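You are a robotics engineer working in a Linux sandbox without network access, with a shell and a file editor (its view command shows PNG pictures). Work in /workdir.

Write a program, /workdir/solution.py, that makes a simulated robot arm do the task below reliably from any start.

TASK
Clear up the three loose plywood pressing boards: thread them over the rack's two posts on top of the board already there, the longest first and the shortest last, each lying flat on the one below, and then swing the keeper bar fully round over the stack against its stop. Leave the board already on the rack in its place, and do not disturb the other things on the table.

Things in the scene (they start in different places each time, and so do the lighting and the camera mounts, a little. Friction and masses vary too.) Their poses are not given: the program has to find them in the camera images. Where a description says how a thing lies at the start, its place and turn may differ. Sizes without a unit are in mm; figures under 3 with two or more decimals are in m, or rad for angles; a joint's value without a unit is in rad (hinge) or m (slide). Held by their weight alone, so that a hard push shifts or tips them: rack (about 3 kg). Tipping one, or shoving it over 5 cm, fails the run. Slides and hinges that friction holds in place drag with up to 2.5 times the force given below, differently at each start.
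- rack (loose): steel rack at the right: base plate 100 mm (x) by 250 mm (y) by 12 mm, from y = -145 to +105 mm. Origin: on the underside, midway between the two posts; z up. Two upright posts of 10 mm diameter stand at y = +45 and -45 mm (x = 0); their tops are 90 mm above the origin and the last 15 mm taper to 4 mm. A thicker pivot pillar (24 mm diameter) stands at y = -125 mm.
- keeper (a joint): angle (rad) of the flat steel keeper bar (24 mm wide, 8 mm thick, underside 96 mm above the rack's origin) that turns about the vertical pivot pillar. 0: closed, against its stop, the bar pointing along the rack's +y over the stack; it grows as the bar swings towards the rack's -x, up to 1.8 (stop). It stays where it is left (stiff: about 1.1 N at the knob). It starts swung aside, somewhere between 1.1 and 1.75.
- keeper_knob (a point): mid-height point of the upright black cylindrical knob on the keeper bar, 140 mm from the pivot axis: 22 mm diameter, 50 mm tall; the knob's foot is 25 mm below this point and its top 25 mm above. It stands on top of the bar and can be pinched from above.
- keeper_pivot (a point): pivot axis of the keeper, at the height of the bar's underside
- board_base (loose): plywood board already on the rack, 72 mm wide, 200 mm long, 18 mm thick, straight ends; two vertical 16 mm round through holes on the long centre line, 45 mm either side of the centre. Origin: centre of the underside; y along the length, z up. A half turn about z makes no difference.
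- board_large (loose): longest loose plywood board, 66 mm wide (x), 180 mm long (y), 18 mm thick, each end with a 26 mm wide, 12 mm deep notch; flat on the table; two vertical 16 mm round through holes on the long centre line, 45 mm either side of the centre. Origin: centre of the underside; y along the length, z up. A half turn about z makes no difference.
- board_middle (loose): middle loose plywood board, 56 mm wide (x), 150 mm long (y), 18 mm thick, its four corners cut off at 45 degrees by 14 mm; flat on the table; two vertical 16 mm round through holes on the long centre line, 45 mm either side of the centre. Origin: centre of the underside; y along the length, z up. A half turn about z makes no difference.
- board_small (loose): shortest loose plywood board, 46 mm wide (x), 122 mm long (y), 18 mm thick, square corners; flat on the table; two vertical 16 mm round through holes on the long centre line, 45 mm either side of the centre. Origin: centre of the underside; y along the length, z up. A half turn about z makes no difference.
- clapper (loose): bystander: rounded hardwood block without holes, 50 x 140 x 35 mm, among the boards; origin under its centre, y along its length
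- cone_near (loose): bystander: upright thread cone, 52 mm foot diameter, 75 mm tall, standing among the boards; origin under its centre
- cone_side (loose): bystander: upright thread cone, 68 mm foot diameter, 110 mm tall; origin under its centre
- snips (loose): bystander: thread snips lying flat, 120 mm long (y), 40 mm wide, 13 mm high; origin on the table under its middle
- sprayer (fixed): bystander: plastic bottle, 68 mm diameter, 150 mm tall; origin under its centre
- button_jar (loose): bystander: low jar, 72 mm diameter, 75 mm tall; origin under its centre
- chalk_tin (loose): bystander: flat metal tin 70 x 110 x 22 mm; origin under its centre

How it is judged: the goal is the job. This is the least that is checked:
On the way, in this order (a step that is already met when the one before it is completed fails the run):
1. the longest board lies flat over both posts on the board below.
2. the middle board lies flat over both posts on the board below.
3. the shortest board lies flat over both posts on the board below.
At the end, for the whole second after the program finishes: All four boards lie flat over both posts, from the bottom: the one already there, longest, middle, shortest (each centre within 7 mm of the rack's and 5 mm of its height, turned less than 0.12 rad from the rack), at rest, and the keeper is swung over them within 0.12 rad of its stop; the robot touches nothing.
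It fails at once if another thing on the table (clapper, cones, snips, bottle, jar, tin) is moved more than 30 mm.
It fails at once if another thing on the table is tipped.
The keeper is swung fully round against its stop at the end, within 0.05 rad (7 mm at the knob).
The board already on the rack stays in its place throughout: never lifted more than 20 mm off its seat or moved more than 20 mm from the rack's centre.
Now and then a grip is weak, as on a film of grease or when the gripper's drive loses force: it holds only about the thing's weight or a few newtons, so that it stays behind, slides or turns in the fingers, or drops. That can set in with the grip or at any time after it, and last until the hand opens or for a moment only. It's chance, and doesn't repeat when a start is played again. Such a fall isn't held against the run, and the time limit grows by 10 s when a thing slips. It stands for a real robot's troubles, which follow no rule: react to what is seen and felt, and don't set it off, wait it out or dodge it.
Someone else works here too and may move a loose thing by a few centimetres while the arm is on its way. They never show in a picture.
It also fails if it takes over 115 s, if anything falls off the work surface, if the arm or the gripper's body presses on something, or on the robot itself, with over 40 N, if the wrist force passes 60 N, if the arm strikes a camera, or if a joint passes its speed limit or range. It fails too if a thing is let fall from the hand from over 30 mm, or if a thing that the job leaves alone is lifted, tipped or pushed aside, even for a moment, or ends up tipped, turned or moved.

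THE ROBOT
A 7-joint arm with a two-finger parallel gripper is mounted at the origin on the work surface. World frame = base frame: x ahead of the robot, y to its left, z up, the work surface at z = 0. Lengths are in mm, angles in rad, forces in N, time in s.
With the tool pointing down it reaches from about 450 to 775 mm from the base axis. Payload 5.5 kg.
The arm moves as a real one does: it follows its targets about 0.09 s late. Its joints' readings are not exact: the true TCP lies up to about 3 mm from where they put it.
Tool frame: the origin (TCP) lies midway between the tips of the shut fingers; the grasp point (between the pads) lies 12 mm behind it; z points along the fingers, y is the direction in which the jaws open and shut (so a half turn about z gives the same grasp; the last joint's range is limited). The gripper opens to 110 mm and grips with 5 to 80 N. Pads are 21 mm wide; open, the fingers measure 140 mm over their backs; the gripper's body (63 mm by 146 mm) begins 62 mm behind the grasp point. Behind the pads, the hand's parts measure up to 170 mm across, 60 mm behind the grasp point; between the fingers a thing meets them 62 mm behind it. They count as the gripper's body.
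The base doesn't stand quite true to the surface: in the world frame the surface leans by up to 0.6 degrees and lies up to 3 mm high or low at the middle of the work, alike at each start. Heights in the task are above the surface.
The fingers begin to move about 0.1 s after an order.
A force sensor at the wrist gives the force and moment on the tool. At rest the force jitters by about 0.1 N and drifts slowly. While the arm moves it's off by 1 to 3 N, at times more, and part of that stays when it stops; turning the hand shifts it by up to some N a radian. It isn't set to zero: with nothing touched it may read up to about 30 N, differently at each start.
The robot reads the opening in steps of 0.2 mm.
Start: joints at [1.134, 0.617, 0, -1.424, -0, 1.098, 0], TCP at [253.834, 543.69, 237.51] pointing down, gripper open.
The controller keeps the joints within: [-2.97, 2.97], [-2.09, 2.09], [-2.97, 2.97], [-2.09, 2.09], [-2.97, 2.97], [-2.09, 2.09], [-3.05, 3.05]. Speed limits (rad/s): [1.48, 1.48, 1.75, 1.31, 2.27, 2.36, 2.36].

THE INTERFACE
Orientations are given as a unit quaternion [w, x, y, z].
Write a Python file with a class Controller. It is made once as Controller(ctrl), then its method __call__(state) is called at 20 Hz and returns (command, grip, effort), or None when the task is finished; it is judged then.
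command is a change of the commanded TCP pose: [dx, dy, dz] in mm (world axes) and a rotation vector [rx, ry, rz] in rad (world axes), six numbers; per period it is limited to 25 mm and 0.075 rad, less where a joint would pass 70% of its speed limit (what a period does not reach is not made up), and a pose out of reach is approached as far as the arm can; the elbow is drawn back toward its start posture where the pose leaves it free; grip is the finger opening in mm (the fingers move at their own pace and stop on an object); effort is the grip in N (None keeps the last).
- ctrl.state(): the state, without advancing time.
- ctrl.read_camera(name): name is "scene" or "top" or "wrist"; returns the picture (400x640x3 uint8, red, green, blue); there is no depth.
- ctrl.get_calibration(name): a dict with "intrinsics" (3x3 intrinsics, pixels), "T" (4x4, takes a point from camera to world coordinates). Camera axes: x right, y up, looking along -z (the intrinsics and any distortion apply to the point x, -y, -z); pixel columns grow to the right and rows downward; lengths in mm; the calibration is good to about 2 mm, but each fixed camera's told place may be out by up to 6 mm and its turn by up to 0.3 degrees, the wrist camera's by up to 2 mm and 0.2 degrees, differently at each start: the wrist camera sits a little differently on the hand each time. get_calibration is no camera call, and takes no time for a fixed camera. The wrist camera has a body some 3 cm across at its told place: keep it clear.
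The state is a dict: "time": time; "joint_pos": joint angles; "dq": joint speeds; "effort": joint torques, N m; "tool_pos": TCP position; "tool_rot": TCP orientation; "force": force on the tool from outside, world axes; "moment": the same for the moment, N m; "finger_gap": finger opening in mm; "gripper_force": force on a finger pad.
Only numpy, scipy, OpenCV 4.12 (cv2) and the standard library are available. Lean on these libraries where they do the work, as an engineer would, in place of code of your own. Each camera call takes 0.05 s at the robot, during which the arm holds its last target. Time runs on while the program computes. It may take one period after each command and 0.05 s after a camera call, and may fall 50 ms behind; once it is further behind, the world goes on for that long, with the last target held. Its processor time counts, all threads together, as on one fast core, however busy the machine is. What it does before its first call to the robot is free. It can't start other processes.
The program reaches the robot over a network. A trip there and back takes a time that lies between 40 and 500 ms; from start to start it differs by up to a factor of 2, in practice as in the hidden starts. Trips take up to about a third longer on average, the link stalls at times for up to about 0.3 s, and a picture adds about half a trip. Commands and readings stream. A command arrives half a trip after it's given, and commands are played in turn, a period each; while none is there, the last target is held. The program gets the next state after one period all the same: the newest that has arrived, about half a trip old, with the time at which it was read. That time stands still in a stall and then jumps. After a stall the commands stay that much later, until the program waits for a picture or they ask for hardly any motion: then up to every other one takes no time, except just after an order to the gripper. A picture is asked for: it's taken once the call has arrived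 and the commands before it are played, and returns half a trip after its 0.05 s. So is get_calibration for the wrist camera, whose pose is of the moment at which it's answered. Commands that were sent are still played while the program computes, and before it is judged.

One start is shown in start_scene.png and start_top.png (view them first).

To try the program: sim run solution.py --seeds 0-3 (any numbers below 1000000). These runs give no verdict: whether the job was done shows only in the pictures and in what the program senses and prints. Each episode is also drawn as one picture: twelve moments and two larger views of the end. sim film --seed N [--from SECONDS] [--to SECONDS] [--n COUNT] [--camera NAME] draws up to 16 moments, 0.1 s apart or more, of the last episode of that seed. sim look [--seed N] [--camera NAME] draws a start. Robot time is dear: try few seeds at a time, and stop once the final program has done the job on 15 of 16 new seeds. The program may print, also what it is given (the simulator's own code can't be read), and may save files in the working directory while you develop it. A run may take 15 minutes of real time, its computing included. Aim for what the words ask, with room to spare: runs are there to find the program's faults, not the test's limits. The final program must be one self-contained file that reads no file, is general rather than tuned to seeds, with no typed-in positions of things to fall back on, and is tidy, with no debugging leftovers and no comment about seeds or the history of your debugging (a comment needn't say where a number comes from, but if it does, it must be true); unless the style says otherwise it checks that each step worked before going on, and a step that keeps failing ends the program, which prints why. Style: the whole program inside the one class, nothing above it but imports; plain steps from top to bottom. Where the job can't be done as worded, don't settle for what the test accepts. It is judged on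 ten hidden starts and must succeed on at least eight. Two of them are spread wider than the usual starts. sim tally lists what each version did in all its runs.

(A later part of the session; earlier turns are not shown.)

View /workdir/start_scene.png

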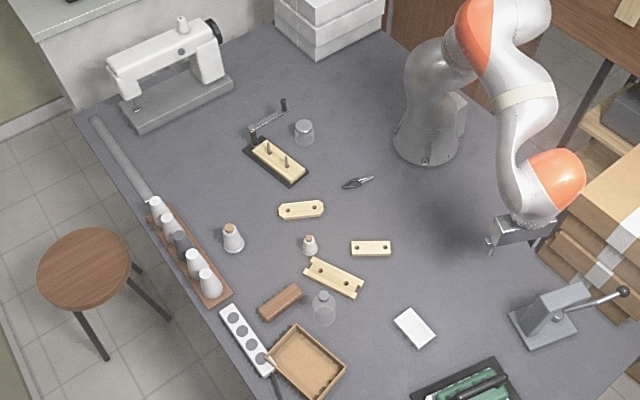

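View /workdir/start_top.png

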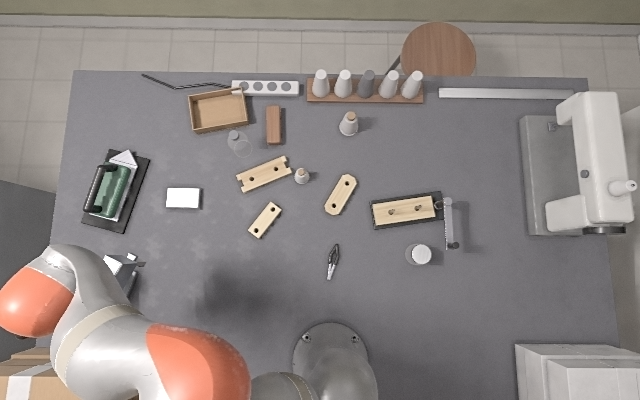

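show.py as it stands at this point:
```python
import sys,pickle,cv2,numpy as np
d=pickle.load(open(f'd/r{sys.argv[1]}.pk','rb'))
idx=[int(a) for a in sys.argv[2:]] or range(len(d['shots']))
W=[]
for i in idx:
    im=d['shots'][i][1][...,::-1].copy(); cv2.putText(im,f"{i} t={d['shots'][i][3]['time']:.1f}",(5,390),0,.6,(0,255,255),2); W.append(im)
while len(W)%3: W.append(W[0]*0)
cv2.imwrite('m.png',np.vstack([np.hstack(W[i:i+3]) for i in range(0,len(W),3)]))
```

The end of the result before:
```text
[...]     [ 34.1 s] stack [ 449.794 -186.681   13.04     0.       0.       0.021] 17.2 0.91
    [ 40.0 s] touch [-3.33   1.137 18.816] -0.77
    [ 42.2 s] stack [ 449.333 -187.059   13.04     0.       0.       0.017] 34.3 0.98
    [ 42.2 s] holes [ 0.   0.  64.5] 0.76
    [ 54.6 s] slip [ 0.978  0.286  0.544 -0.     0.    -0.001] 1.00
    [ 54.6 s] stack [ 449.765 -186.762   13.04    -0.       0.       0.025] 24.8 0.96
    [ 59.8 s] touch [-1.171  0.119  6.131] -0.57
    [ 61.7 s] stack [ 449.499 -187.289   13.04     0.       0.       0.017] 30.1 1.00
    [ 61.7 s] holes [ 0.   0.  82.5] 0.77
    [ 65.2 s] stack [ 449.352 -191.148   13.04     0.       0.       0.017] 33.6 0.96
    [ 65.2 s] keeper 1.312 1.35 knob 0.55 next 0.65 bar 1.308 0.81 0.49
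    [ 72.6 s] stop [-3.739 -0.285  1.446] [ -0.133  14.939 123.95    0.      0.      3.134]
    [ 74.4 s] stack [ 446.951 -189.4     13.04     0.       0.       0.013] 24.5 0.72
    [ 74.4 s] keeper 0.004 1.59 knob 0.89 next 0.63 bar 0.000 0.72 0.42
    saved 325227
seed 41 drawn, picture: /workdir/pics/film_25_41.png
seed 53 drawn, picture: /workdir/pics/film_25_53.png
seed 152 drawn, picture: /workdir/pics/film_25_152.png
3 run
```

```bash
cd /workdir; sim film --seed 53 --from 61 --to 73 --n 8 --camera wrist; python3 show.py 340204 4 8 12; python3 -c "
import cv2,numpy as np,glob,os
a=cv2.imread('m.png'); b=cv2.imread(max(glob.glob('pics/part_*_53.png'),key=os.path.getmtime)); b=cv2.resize(b,(1920,b.shape[0]*1920//b.shape[1])); cv2.imwrite('m.png',np.vstack([a,b[:1000]]))"; sed -n 1,420p solution.py
```

View /workdir/m.png

```text
picture: /workdir/pics/part_5_53.png
from types import SimpleNamespace

import cv2
import numpy as np
from scipy.optimize import least_squares, linear_sum_assignment
from scipy.spatial.transform import Rotation


class Controller:
    """Threads three boards over the rack's posts and closes the keeper.

    A pose is [x, y, z, rx, ry, rz] (mm; turns about the fixed x, y and z axes).
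    The hand's frame sits at the TCP with z up the fingers, x along the jaws' travel
    and y towards the wrist camera, so it is parallel to a board that it holds.
    The steps are generators that yield one robot command per period.
    """

    class Stop(Exception):
        """The job cannot go on."""

    class Retry(Exception):
        """This attempt at a step did not work."""

    # Boards (width, length), rack and keeper
    SIZE = {"base": (72, 200), "large": (66, 180), "middle": (56, 150), "small": (46, 122)}
    STACK = ("base", "large", "middle", "small")
    THICK = 18.0
    HOLE_Y, HOLE_R = 45.0, 8.0
    PLATE, POST_TOP = 12.0, 90.0
    PIVOT_Y, KNOB_ARM, KNOB_R, KNOB_FOOT, KNOB_TOP = -125.0, 140.0, 11.0, 104.0, 154.0
    BAR_WIDTH, BAR_LENGTH, KEEPER_MAX = 24.0, 156.0, 1.8

    # Hand
    TOOL_AXES = np.array([[0.0, -1, 0], [-1, 0, 0], [0, 0, -1]])
    PERIOD = 0.05
    EFFORT = 12.0       # ample for a board, yet lets it slide in the pads on a hard contact
    NEAREST, FARTHEST = 428.0, 790.0    # the wrist's distance from the base axis, with room to spare
    WRIST, GRASP = 280.0, 12.0          # the wrist and the grasp point behind the TCP
    JAW_ROOM = 16.0     # opening beyond a board's width
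    TIP_HEIGHT = 7.0    # fingertips above a held board's underside
    TRAVEL_Z = 175.0    # empty fingers clear everything on the table
    CARRY_Z = 128.0     # a held board clears the posts and the cones
    ATTEMPTS = 5

    def __init__(self, ctrl):
        cv2.setNumThreads(1)
        self.edges = {name: self.edge_points(name) for name in self.SIZE}
        self.templates = {name: self.make_templates(name) for name in self.SIZE}
        self.ctrl = ctrl
        self.state = ctrl.state()
        self.home = self.target = self.hand_pose()
        self.stacked = ["base"]
        self.fallen = set()
        self.blocked_grips = []
        self.opening = 110.0
        self.forces = [np.array(self.state["force"])]
        self.steps = self.job()

    def __call__(self, state):
        self.state = state
        self.forces = self.forces[-3:] + [np.array(state["force"])]
        try:
            return next(self.steps, None)
        except self.Stop as reason:
            self.say(f"stopped: {reason}")
            return None

    def say(self, text):
        print(f"[{self.state['time']:5.1f} s] {text}")

    # ------------------------------------------------------------------ the job

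    def job(self):
        yield from self.repeat("finding the boards", self.find_boards)
        yield from self.repeat("measuring the rack", self.measure_rack)
        for name in self.STACK[1:]:
            yield from self.repeat(f"stacking the {name} board", self.stack, name)
            self.stacked.append(name)
        yield from self.repeat("closing the keeper", self.close_keeper)

    def repeat(self, title, step, *args):
        for _ in range(self.ATTEMPTS):
            try:
                yield from step(*args)
                self.say(f"{title}: done")
                return
            except self.Retry as reason:
                self.say(f"{title}: {reason}")
        raise self.Stop(f"{title} failed {self.ATTEMPTS} times")

    def find_boards(self):
        """Learns the wrist camera's mount, and roughly where the boards and the rack lie."""
        wrist = self.ctrl.get_calibration("wrist")
        self.wrist_lens = np.array(wrist["intrinsics"])
        self.wrist_mount = np.linalg.inv(self.matrix(self.home)) @ wrist["T"]
        view = yield from self.look("top")
        self.place = self.find_on_table(view)
        if len(self.place) < len(self.STACK):
            raise self.Retry(f"only {sorted(self.place)} are in sight")
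        base = self.place["base"]
        base[5] = np.arctan(np.tan(base[5]))  # the pivot is at the end on the robot's right
        self.rack_wood, _ = self.fit(view, self.stacked, base, (5, 5, 0.01, 1e-4, 1e-4, 0.1), (3, 2))
        self.rack = self.compose(self.rack_wood, [0, 0, -self.PLATE])
        self.keeper, _ = self.find_keeper(view, lowest=0.9, band=3.5)

    def measure_rack(self):
        """Measures the rack from above: its height from the bottom board, its place from the posts."""
        yield from self.travel(self.over(self.rack, self.TRAVEL_Z))
        view = yield from self.look()
        wood = self.find_stack(view, self.stacked, free_height=True)
        if wood is None:
            raise self.Retry("the bottom board is not in sight")
        self.rack_wood, self.rack = wood, self.compose(wood, [0, 0, -self.PLATE])
        self.centre_on_posts(view)

    def stack(self, name):
        fell_on_rack = np.linalg.norm(self.place[name][:2] - self.rack[:2]) < 80
        if fell_on_rack and (yield from self.seated(name)):
            return
        board, along = yield from self.approach(name)
        grip = yield from self.pick(name, board, along)
        for _ in range(3):
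            held = yield from self.line_up(name, self.relative(grip, board))
            if held is None:
                break
            if (yield from self.thread(name, held)):
                if not (yield from self.seated(name)):
                    raise self.Retry("it does not lie flat on the stack")
                return
            self.say(f"the {name} board caught on a post")
        yield from self.put_back(name, grip)
        raise self.Retry("put down for a fresh grip")

    def approach(self, name):
        """Brings the open fingers just above a board: (its pose, where along it to grip)."""
        self.opening = 110.0
        yield from self.travel(self.over(self.facing(self.place[name]), self.TRAVEL_Z))
        view = yield from self.look()
        board = self.find_board(view, name, self.place[name])
        if board is None:
            yield from self.travel(self.home)
            view = yield from self.look("top")
            self.place.update(self.find_on_table(view))
            raise self.Retry("it was not where expected")
        self.place[name] = board
        board, along = self.choose_grip(view, name, board)
        self.opening = self.SIZE[name][0] + self.JAW_ROOM
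        yield from self.move(self.compose(board, [0, along, max(135 - board[2], 60)]), 250)
        yield from self.move(self.compose(board, [0, along, 42]), 200)
        view = yield from self.look()
        near = self.find_board(view, name, board)
        if near is None:
            raise self.Retry("it was lost from sight")
        self.place[name] = near
        if np.linalg.norm(near[:2] - board[:2]) > 8 or abs(near[5] - board[5]) > 0.12:
            raise self.Retry("it has been moved")
        return near, along

    def pick(self, name, board, along):
        """Grips a board and lifts it; returns the hand's pose at the grip.

        The fingers creep past the board's top, and all the way down beside one that has fallen.
        """
        yield from self.move(self.compose(board, [0, along, self.THICK + 3]), 100)
        goal = self.compose(board, [0, along, self.TIP_HEIGHT])
        creep_to = 0 if name in self.fallen else self.THICK - self.TIP_HEIGHT - 2.5
        push = yield from self.feel(goal, lambda left: 3.5 if left >= creep_to else 25, 4)
        if push is not None:
            yield from self.move(self.compose(self.target, [0, 0, 0.7]), 20)
            if self.relative(board, self.target)[2] > self.THICK - 3.5:
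                self.blocked_grips.append(goal[:2])
                raise self.Retry("the fingers met something on the way down")
        grip = self.target
        self.opening = self.SIZE[name][0] - 12.0
        yield from self.wait_for_fingers()
        if not self.holding(name):
            yield from self.release(name)
            raise self.Retry("the grip missed")
        yield from self.carry(name, self.raised(grip, self.carry_height(grip)), 180)
        return grip

    def carry_height(self, grip):
        """Low enough to keep a fall short, unless the keeper's knob or the posts are near."""
        near_knob = np.linalg.norm(self.at_knob(self.keeper, 0)[:2] - grip[:2]) < 140
        return max(self.KNOB_TOP + 22 if near_knob else self.CARRY_Z, grip[2] + 70)

    def line_up(self, name, gripped):
        """Stops beside the rack to see it and the held board in one picture.

        Returns the board's pose in the hand, or None if it has slipped too far to be threaded.
        """
        width, length = self.SIZE[name]
        for _ in range(2):
            near, far = (self.compose(self.rack, [side * (85 + width / 2), length / 2 - 10 - gripped[1], 0])
                         for side in (-1, 1))
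            station = near if np.linalg.norm(near[:2]) > self.NEAREST - 25 else far
            station[:2] *= max(1, self.NEAREST / np.linalg.norm(station[:2]))
            yield from self.carry(name, self.over(station, self.target[2]), 260, arc=True)
            view = yield from self.look()
            yield from self.check_grip(name)
            seen = self.find_held(view, name, gripped)
            if seen is None:
                return None
            self.hide_box(view, seen, width, length, 0, self.THICK)
            if self.follow_rack(view, self.stacked) < 12:
                break
        return self.relative(view.hand, seen)

    def thread(self, name, held):
        """Lowers the board over the posts and lets go on the stack; False if it caught on the way."""
        seat = self.PLATE + self.THICK * len(self.stacked)
        rest = self.compose(self.compose(self.rack, [0, 0, seat]), self.relative(held, np.zeros(6)))
        clear = rest[2] + self.POST_TOP - seat
        yield from self.carry(name, self.raised(rest, clear + 18), 220)
        yield from self.carry(name, self.raised(rest, clear + 7), 80)
        for _ in range(4):
            push = yield from self.lower(name, rest)
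            self.say(f"touch {push} {self.target[2] - rest[2]:.2f}")
            sideways = 0 if push is None else np.linalg.norm(push[:2])
            if push is not None and sideways > abs(push[2]) and self.target[2] < clear - 3:
                rest[:2] += 1.2 * push[:2] / sideways
                yield from self.carry(name, self.raised(rest, self.target[2] + 1), 30)
            elif self.target[2] - rest[2] < 13:  # early if the board has slid down the pads
                yield from self.release(name)
                self.place[name] = self.rack
                return True
            else:
                break
        yield from self.carry(name, self.raised(self.target, self.CARRY_Z), 80)
        return False

    def put_back(self, name, grip):
        yield from self.carry(name, self.raised(grip, self.target[2]), 260, arc=True)
        for _ in range(3):
            yield from self.lower(name, grip, limit=8, top_speed=70)
            if self.target[2] - grip[2] < 13:
                break
        yield from self.release(name)

    def seated(self, name):
        """Looks from above: does the board lie flat on the stack, both posts through it?"""
        self.opening = 110.0
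        yield from self.travel(self.over(self.rack, self.TRAVEL_Z))
        view = yield from self.look()
        boards = self.stacked + [name]
        self.follow_rack(view, boards)
        self.centre_on_posts(view)
        return self.holes_at(view, self.PLATE + self.THICK * len(boards))

    def close_keeper(self):
        """Takes the knob loosely between the pads and leads it round until the stop is felt."""
        yield from self.measure_keeper()
        self.opening = 70.0
        height = self.KNOB_FOOT + 20
        yield from self.move(self.at_knob(self.keeper, self.KNOB_TOP + 3), 150)
        creep_to = self.KNOB_TOP - height - 3
        push = yield from self.feel(self.at_knob(self.keeper, height), lambda left: 4 if left > creep_to else 60, 6)
        if push is not None:
            raise self.Retry("the fingers met the knob's top")
        self.opening = 2 * self.KNOB_R + 3
        yield from self.wait_for_fingers()
        for share in self.ease(1.5 * abs(self.keeper) / 0.8):
            yield self.command(self.at_knob(self.keeper + (0.01 - self.keeper) * share, height))
        push = yield from self.feel(self.at_knob(-0.055, height), lambda left: 3, 4)
        self.say(f"stop {push} {self.relative(self.rack, self.target)}")
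        self.opening, self.keeper = 70.0, 0.0
        yield from self.wait_for_fingers()
        yield from self.measure_keeper()
        if abs(self.keeper) > 0.03:
            raise self.Retry(f"it stands at {self.keeper:.2f} rad")

    def measure_keeper(self):
        """Looks at the knob from above where it is thought to be, until it is seen to be there."""
        above = self.KNOB_TOP + 45
        yield from self.move(self.raised(self.target, above), 200)
        self.opening = 110.0
        for _ in range(3):
            if np.linalg.norm(self.at_knob(self.keeper, above)[:2] - self.target[:2]) > 8:
                yield from self.travel(self.at_knob(self.keeper, above))
            view = yield from self.look()
            self.follow_rack(view, self.stacked, tolerance=0)
            angle, score = self.find_keeper(view)
            as_thought = abs(angle - self.keeper) < 0.08 and score > 0.6
            self.keeper = angle if as_thought or score > 0.85 else (self.keeper + 0.6) % self.KEEPER_MAX
            if as_thought:
                return
        raise self.Retry("the knob is not in sight")

    def at_knob(self, angle, height):
        """Hand pose on the knob's axis, jaws along its path, camera towards the pivot.

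        Where the knob passes close to the base, the hand leans back to keep the wrist within reach.
        """
        x, y = -self.KNOB_ARM * np.sin(angle), self.PIVOT_Y + self.KNOB_ARM * np.cos(angle)
        grasp = self.compose(self.rack, [x, y, height + self.GRASP, 0, 0, angle - np.pi])
        distance = np.linalg.norm(grasp[:2])
        outward = self.matrix(grasp)[:2, 1] @ grasp[:2] / distance
        lean = np.clip((self.NEAREST - distance) / max(outward, 0.5) / (self.WRIST - self.GRASP), 0, 0.45)
        return self.compose(self.compose(grasp, [0, 0, 0, -lean, 0, 0]), [0, 0, -self.GRASP])

    # ------------------------------------------------------------------ holding a board

    def holding(self, name):
        return abs(self.state["finger_gap"] - self.SIZE[name][0]) < 2.5

    def check_grip(self, name):
        if not self.holding(name):
            self.place[name] = self.hand_pose()
            self.fallen.add(name)
            yield from self.move(self.raised(self.target, self.target[2] + 10), 100)
            raise self.Retry("it slipped from the fingers")

    def watching_grip(self, name, motion):
        """Plays a motion, and breaks it off if the board is lost."""
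        while True:
            yield from self.check_grip(name)
            try:
                yield next(motion)
            except StopIteration as end:
                return end.value

    def carry(self, name, goal, speed, arc=False):
        yield from self.watching_grip(name, self.move(goal, speed, arc))

    def lower(self, name, rest, limit=4.5, top_speed=35):
        """Lowers the held board to a little beyond its resting place, until it is stopped.

        It slows down early: should the board slip out, the fingers must not run onto its top.
        """
        beyond = 4
        speed = lambda left: np.clip((left - beyond - 9) / 0.55, 6, top_speed)
        return (yield from self.watching_grip(name, self.feel(rest - [0, 0, beyond, 0, 0, 0], speed, limit)))

    def release(self, name):
        self.opening = self.SIZE[name][0] + self.JAW_ROOM
        yield from self.wait_for_fingers()

    # ------------------------------------------------------------------ motion

    def command(self, pose):
        turn = Rotation.from_euler("xyz", pose[3:]) * Rotation.from_euler("xyz", self.target[3:]).inv()
        change = np.r_[pose[:3] - self.target[:3], turn.as_rotvec()]
        self.target = np.array(pose, float)
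        return change, self.opening, self.EFFORT

    def hold(self, periods):
        for _ in range(periods):
            yield self.command(self.target)

    def ease(self, duration):
        x = np.linspace(0, 1, max(3, int(np.ceil(duration / self.PERIOD))) + 1)[1:]
        return x * x * (3 - 2 * x)

    def move(self, goal, speed, arc=False):
        """Moves smoothly, in a straight line or in an arc about the base."""
        start, goal = self.unwound(self.target), self.unwound(goal)
        length = np.linalg.norm(goal[:3] - start[:3])
        turn = np.linalg.norm(goal[3:] - start[3:])
        a, b = complex(*start[:2]), complex(*goal[:2])
        for share in self.ease(max(1.5 * length / speed, 1.5 * turn / 1.2, np.sqrt(6 * length / 1200))):
            pose = start + (goal - start) * share
            if arc:
                point = a * (b / a) ** share
                pose[:2] = point.real, point.imag
            yield self.command(pose)

    def travel(self, goal):
        """Moves the empty hand at a safe height."""
        if self.target[2] < self.TRAVEL_Z - 10:
            yield from self.move(self.raised(self.target, self.TRAVEL_Z), 250)
        yield from self.move(goal, 350, arc=True)

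    def feel(self, goal, speed, limit):
        """Moves straight at speed(distance left) until the force changes by limit.

        Returns that change, or None if the way was free. The readings come late,
        so after a contact the arm goes back to where it was first felt.
        """
        yield from self.settle()
        rest = np.mean(self.forces, axis=0)
        start, goal = self.unwound(self.target), self.unwound(goal)
        left = length = np.linalg.norm(goal[:3] - start[:3]) + 1e-6
        waited = 0
        while waited < 20 and not (left == 0 and self.arrived()):
            waited += left == 0
            left = max(0.0, left - speed(left) * self.PERIOD)
            yield self.command(goal + (start - goal) * left / length)
            push = self.forces[-1] - rest
            if np.linalg.norm(push) > limit:
                yield self.command(np.r_[self.state["tool_pos"], self.target[3:]])
                return push
        return None

    def settle(self):
        """Waits for the arm to reach its target, and makes up any motion that the robot cut short."""
        for waited in range(60):
            if self.arrived():
                return
            if waited == 25 and self.at_rest():
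                goal, self.target = self.target, self.hand_pose()
                yield from self.move(goal, 60)
            yield from self.hold(1)

    def at_rest(self):
        return np.abs(self.state["dq"]).max() < 0.02

    def arrived(self):
        return np.linalg.norm(self.state["tool_pos"] - self.target[:3]) < 0.5

    def wait_for_fingers(self):
        """Waits until the fingers are at their opening or have stopped on something."""
        gaps = []
        for _ in range(50):
            gaps.append(self.state["finger_gap"])
            pressing = self.opening < gaps[-1] and self.state["gripper_force"] > 0.6 * self.EFFORT
            if abs(gaps[-1] - self.opening) < 1.5 or (pressing and len(gaps) > 3 and np.ptp(gaps[-3:]) < 0.3):
                return
            yield from self.hold(1)

    # ------------------------------------------------------------------ poses
```

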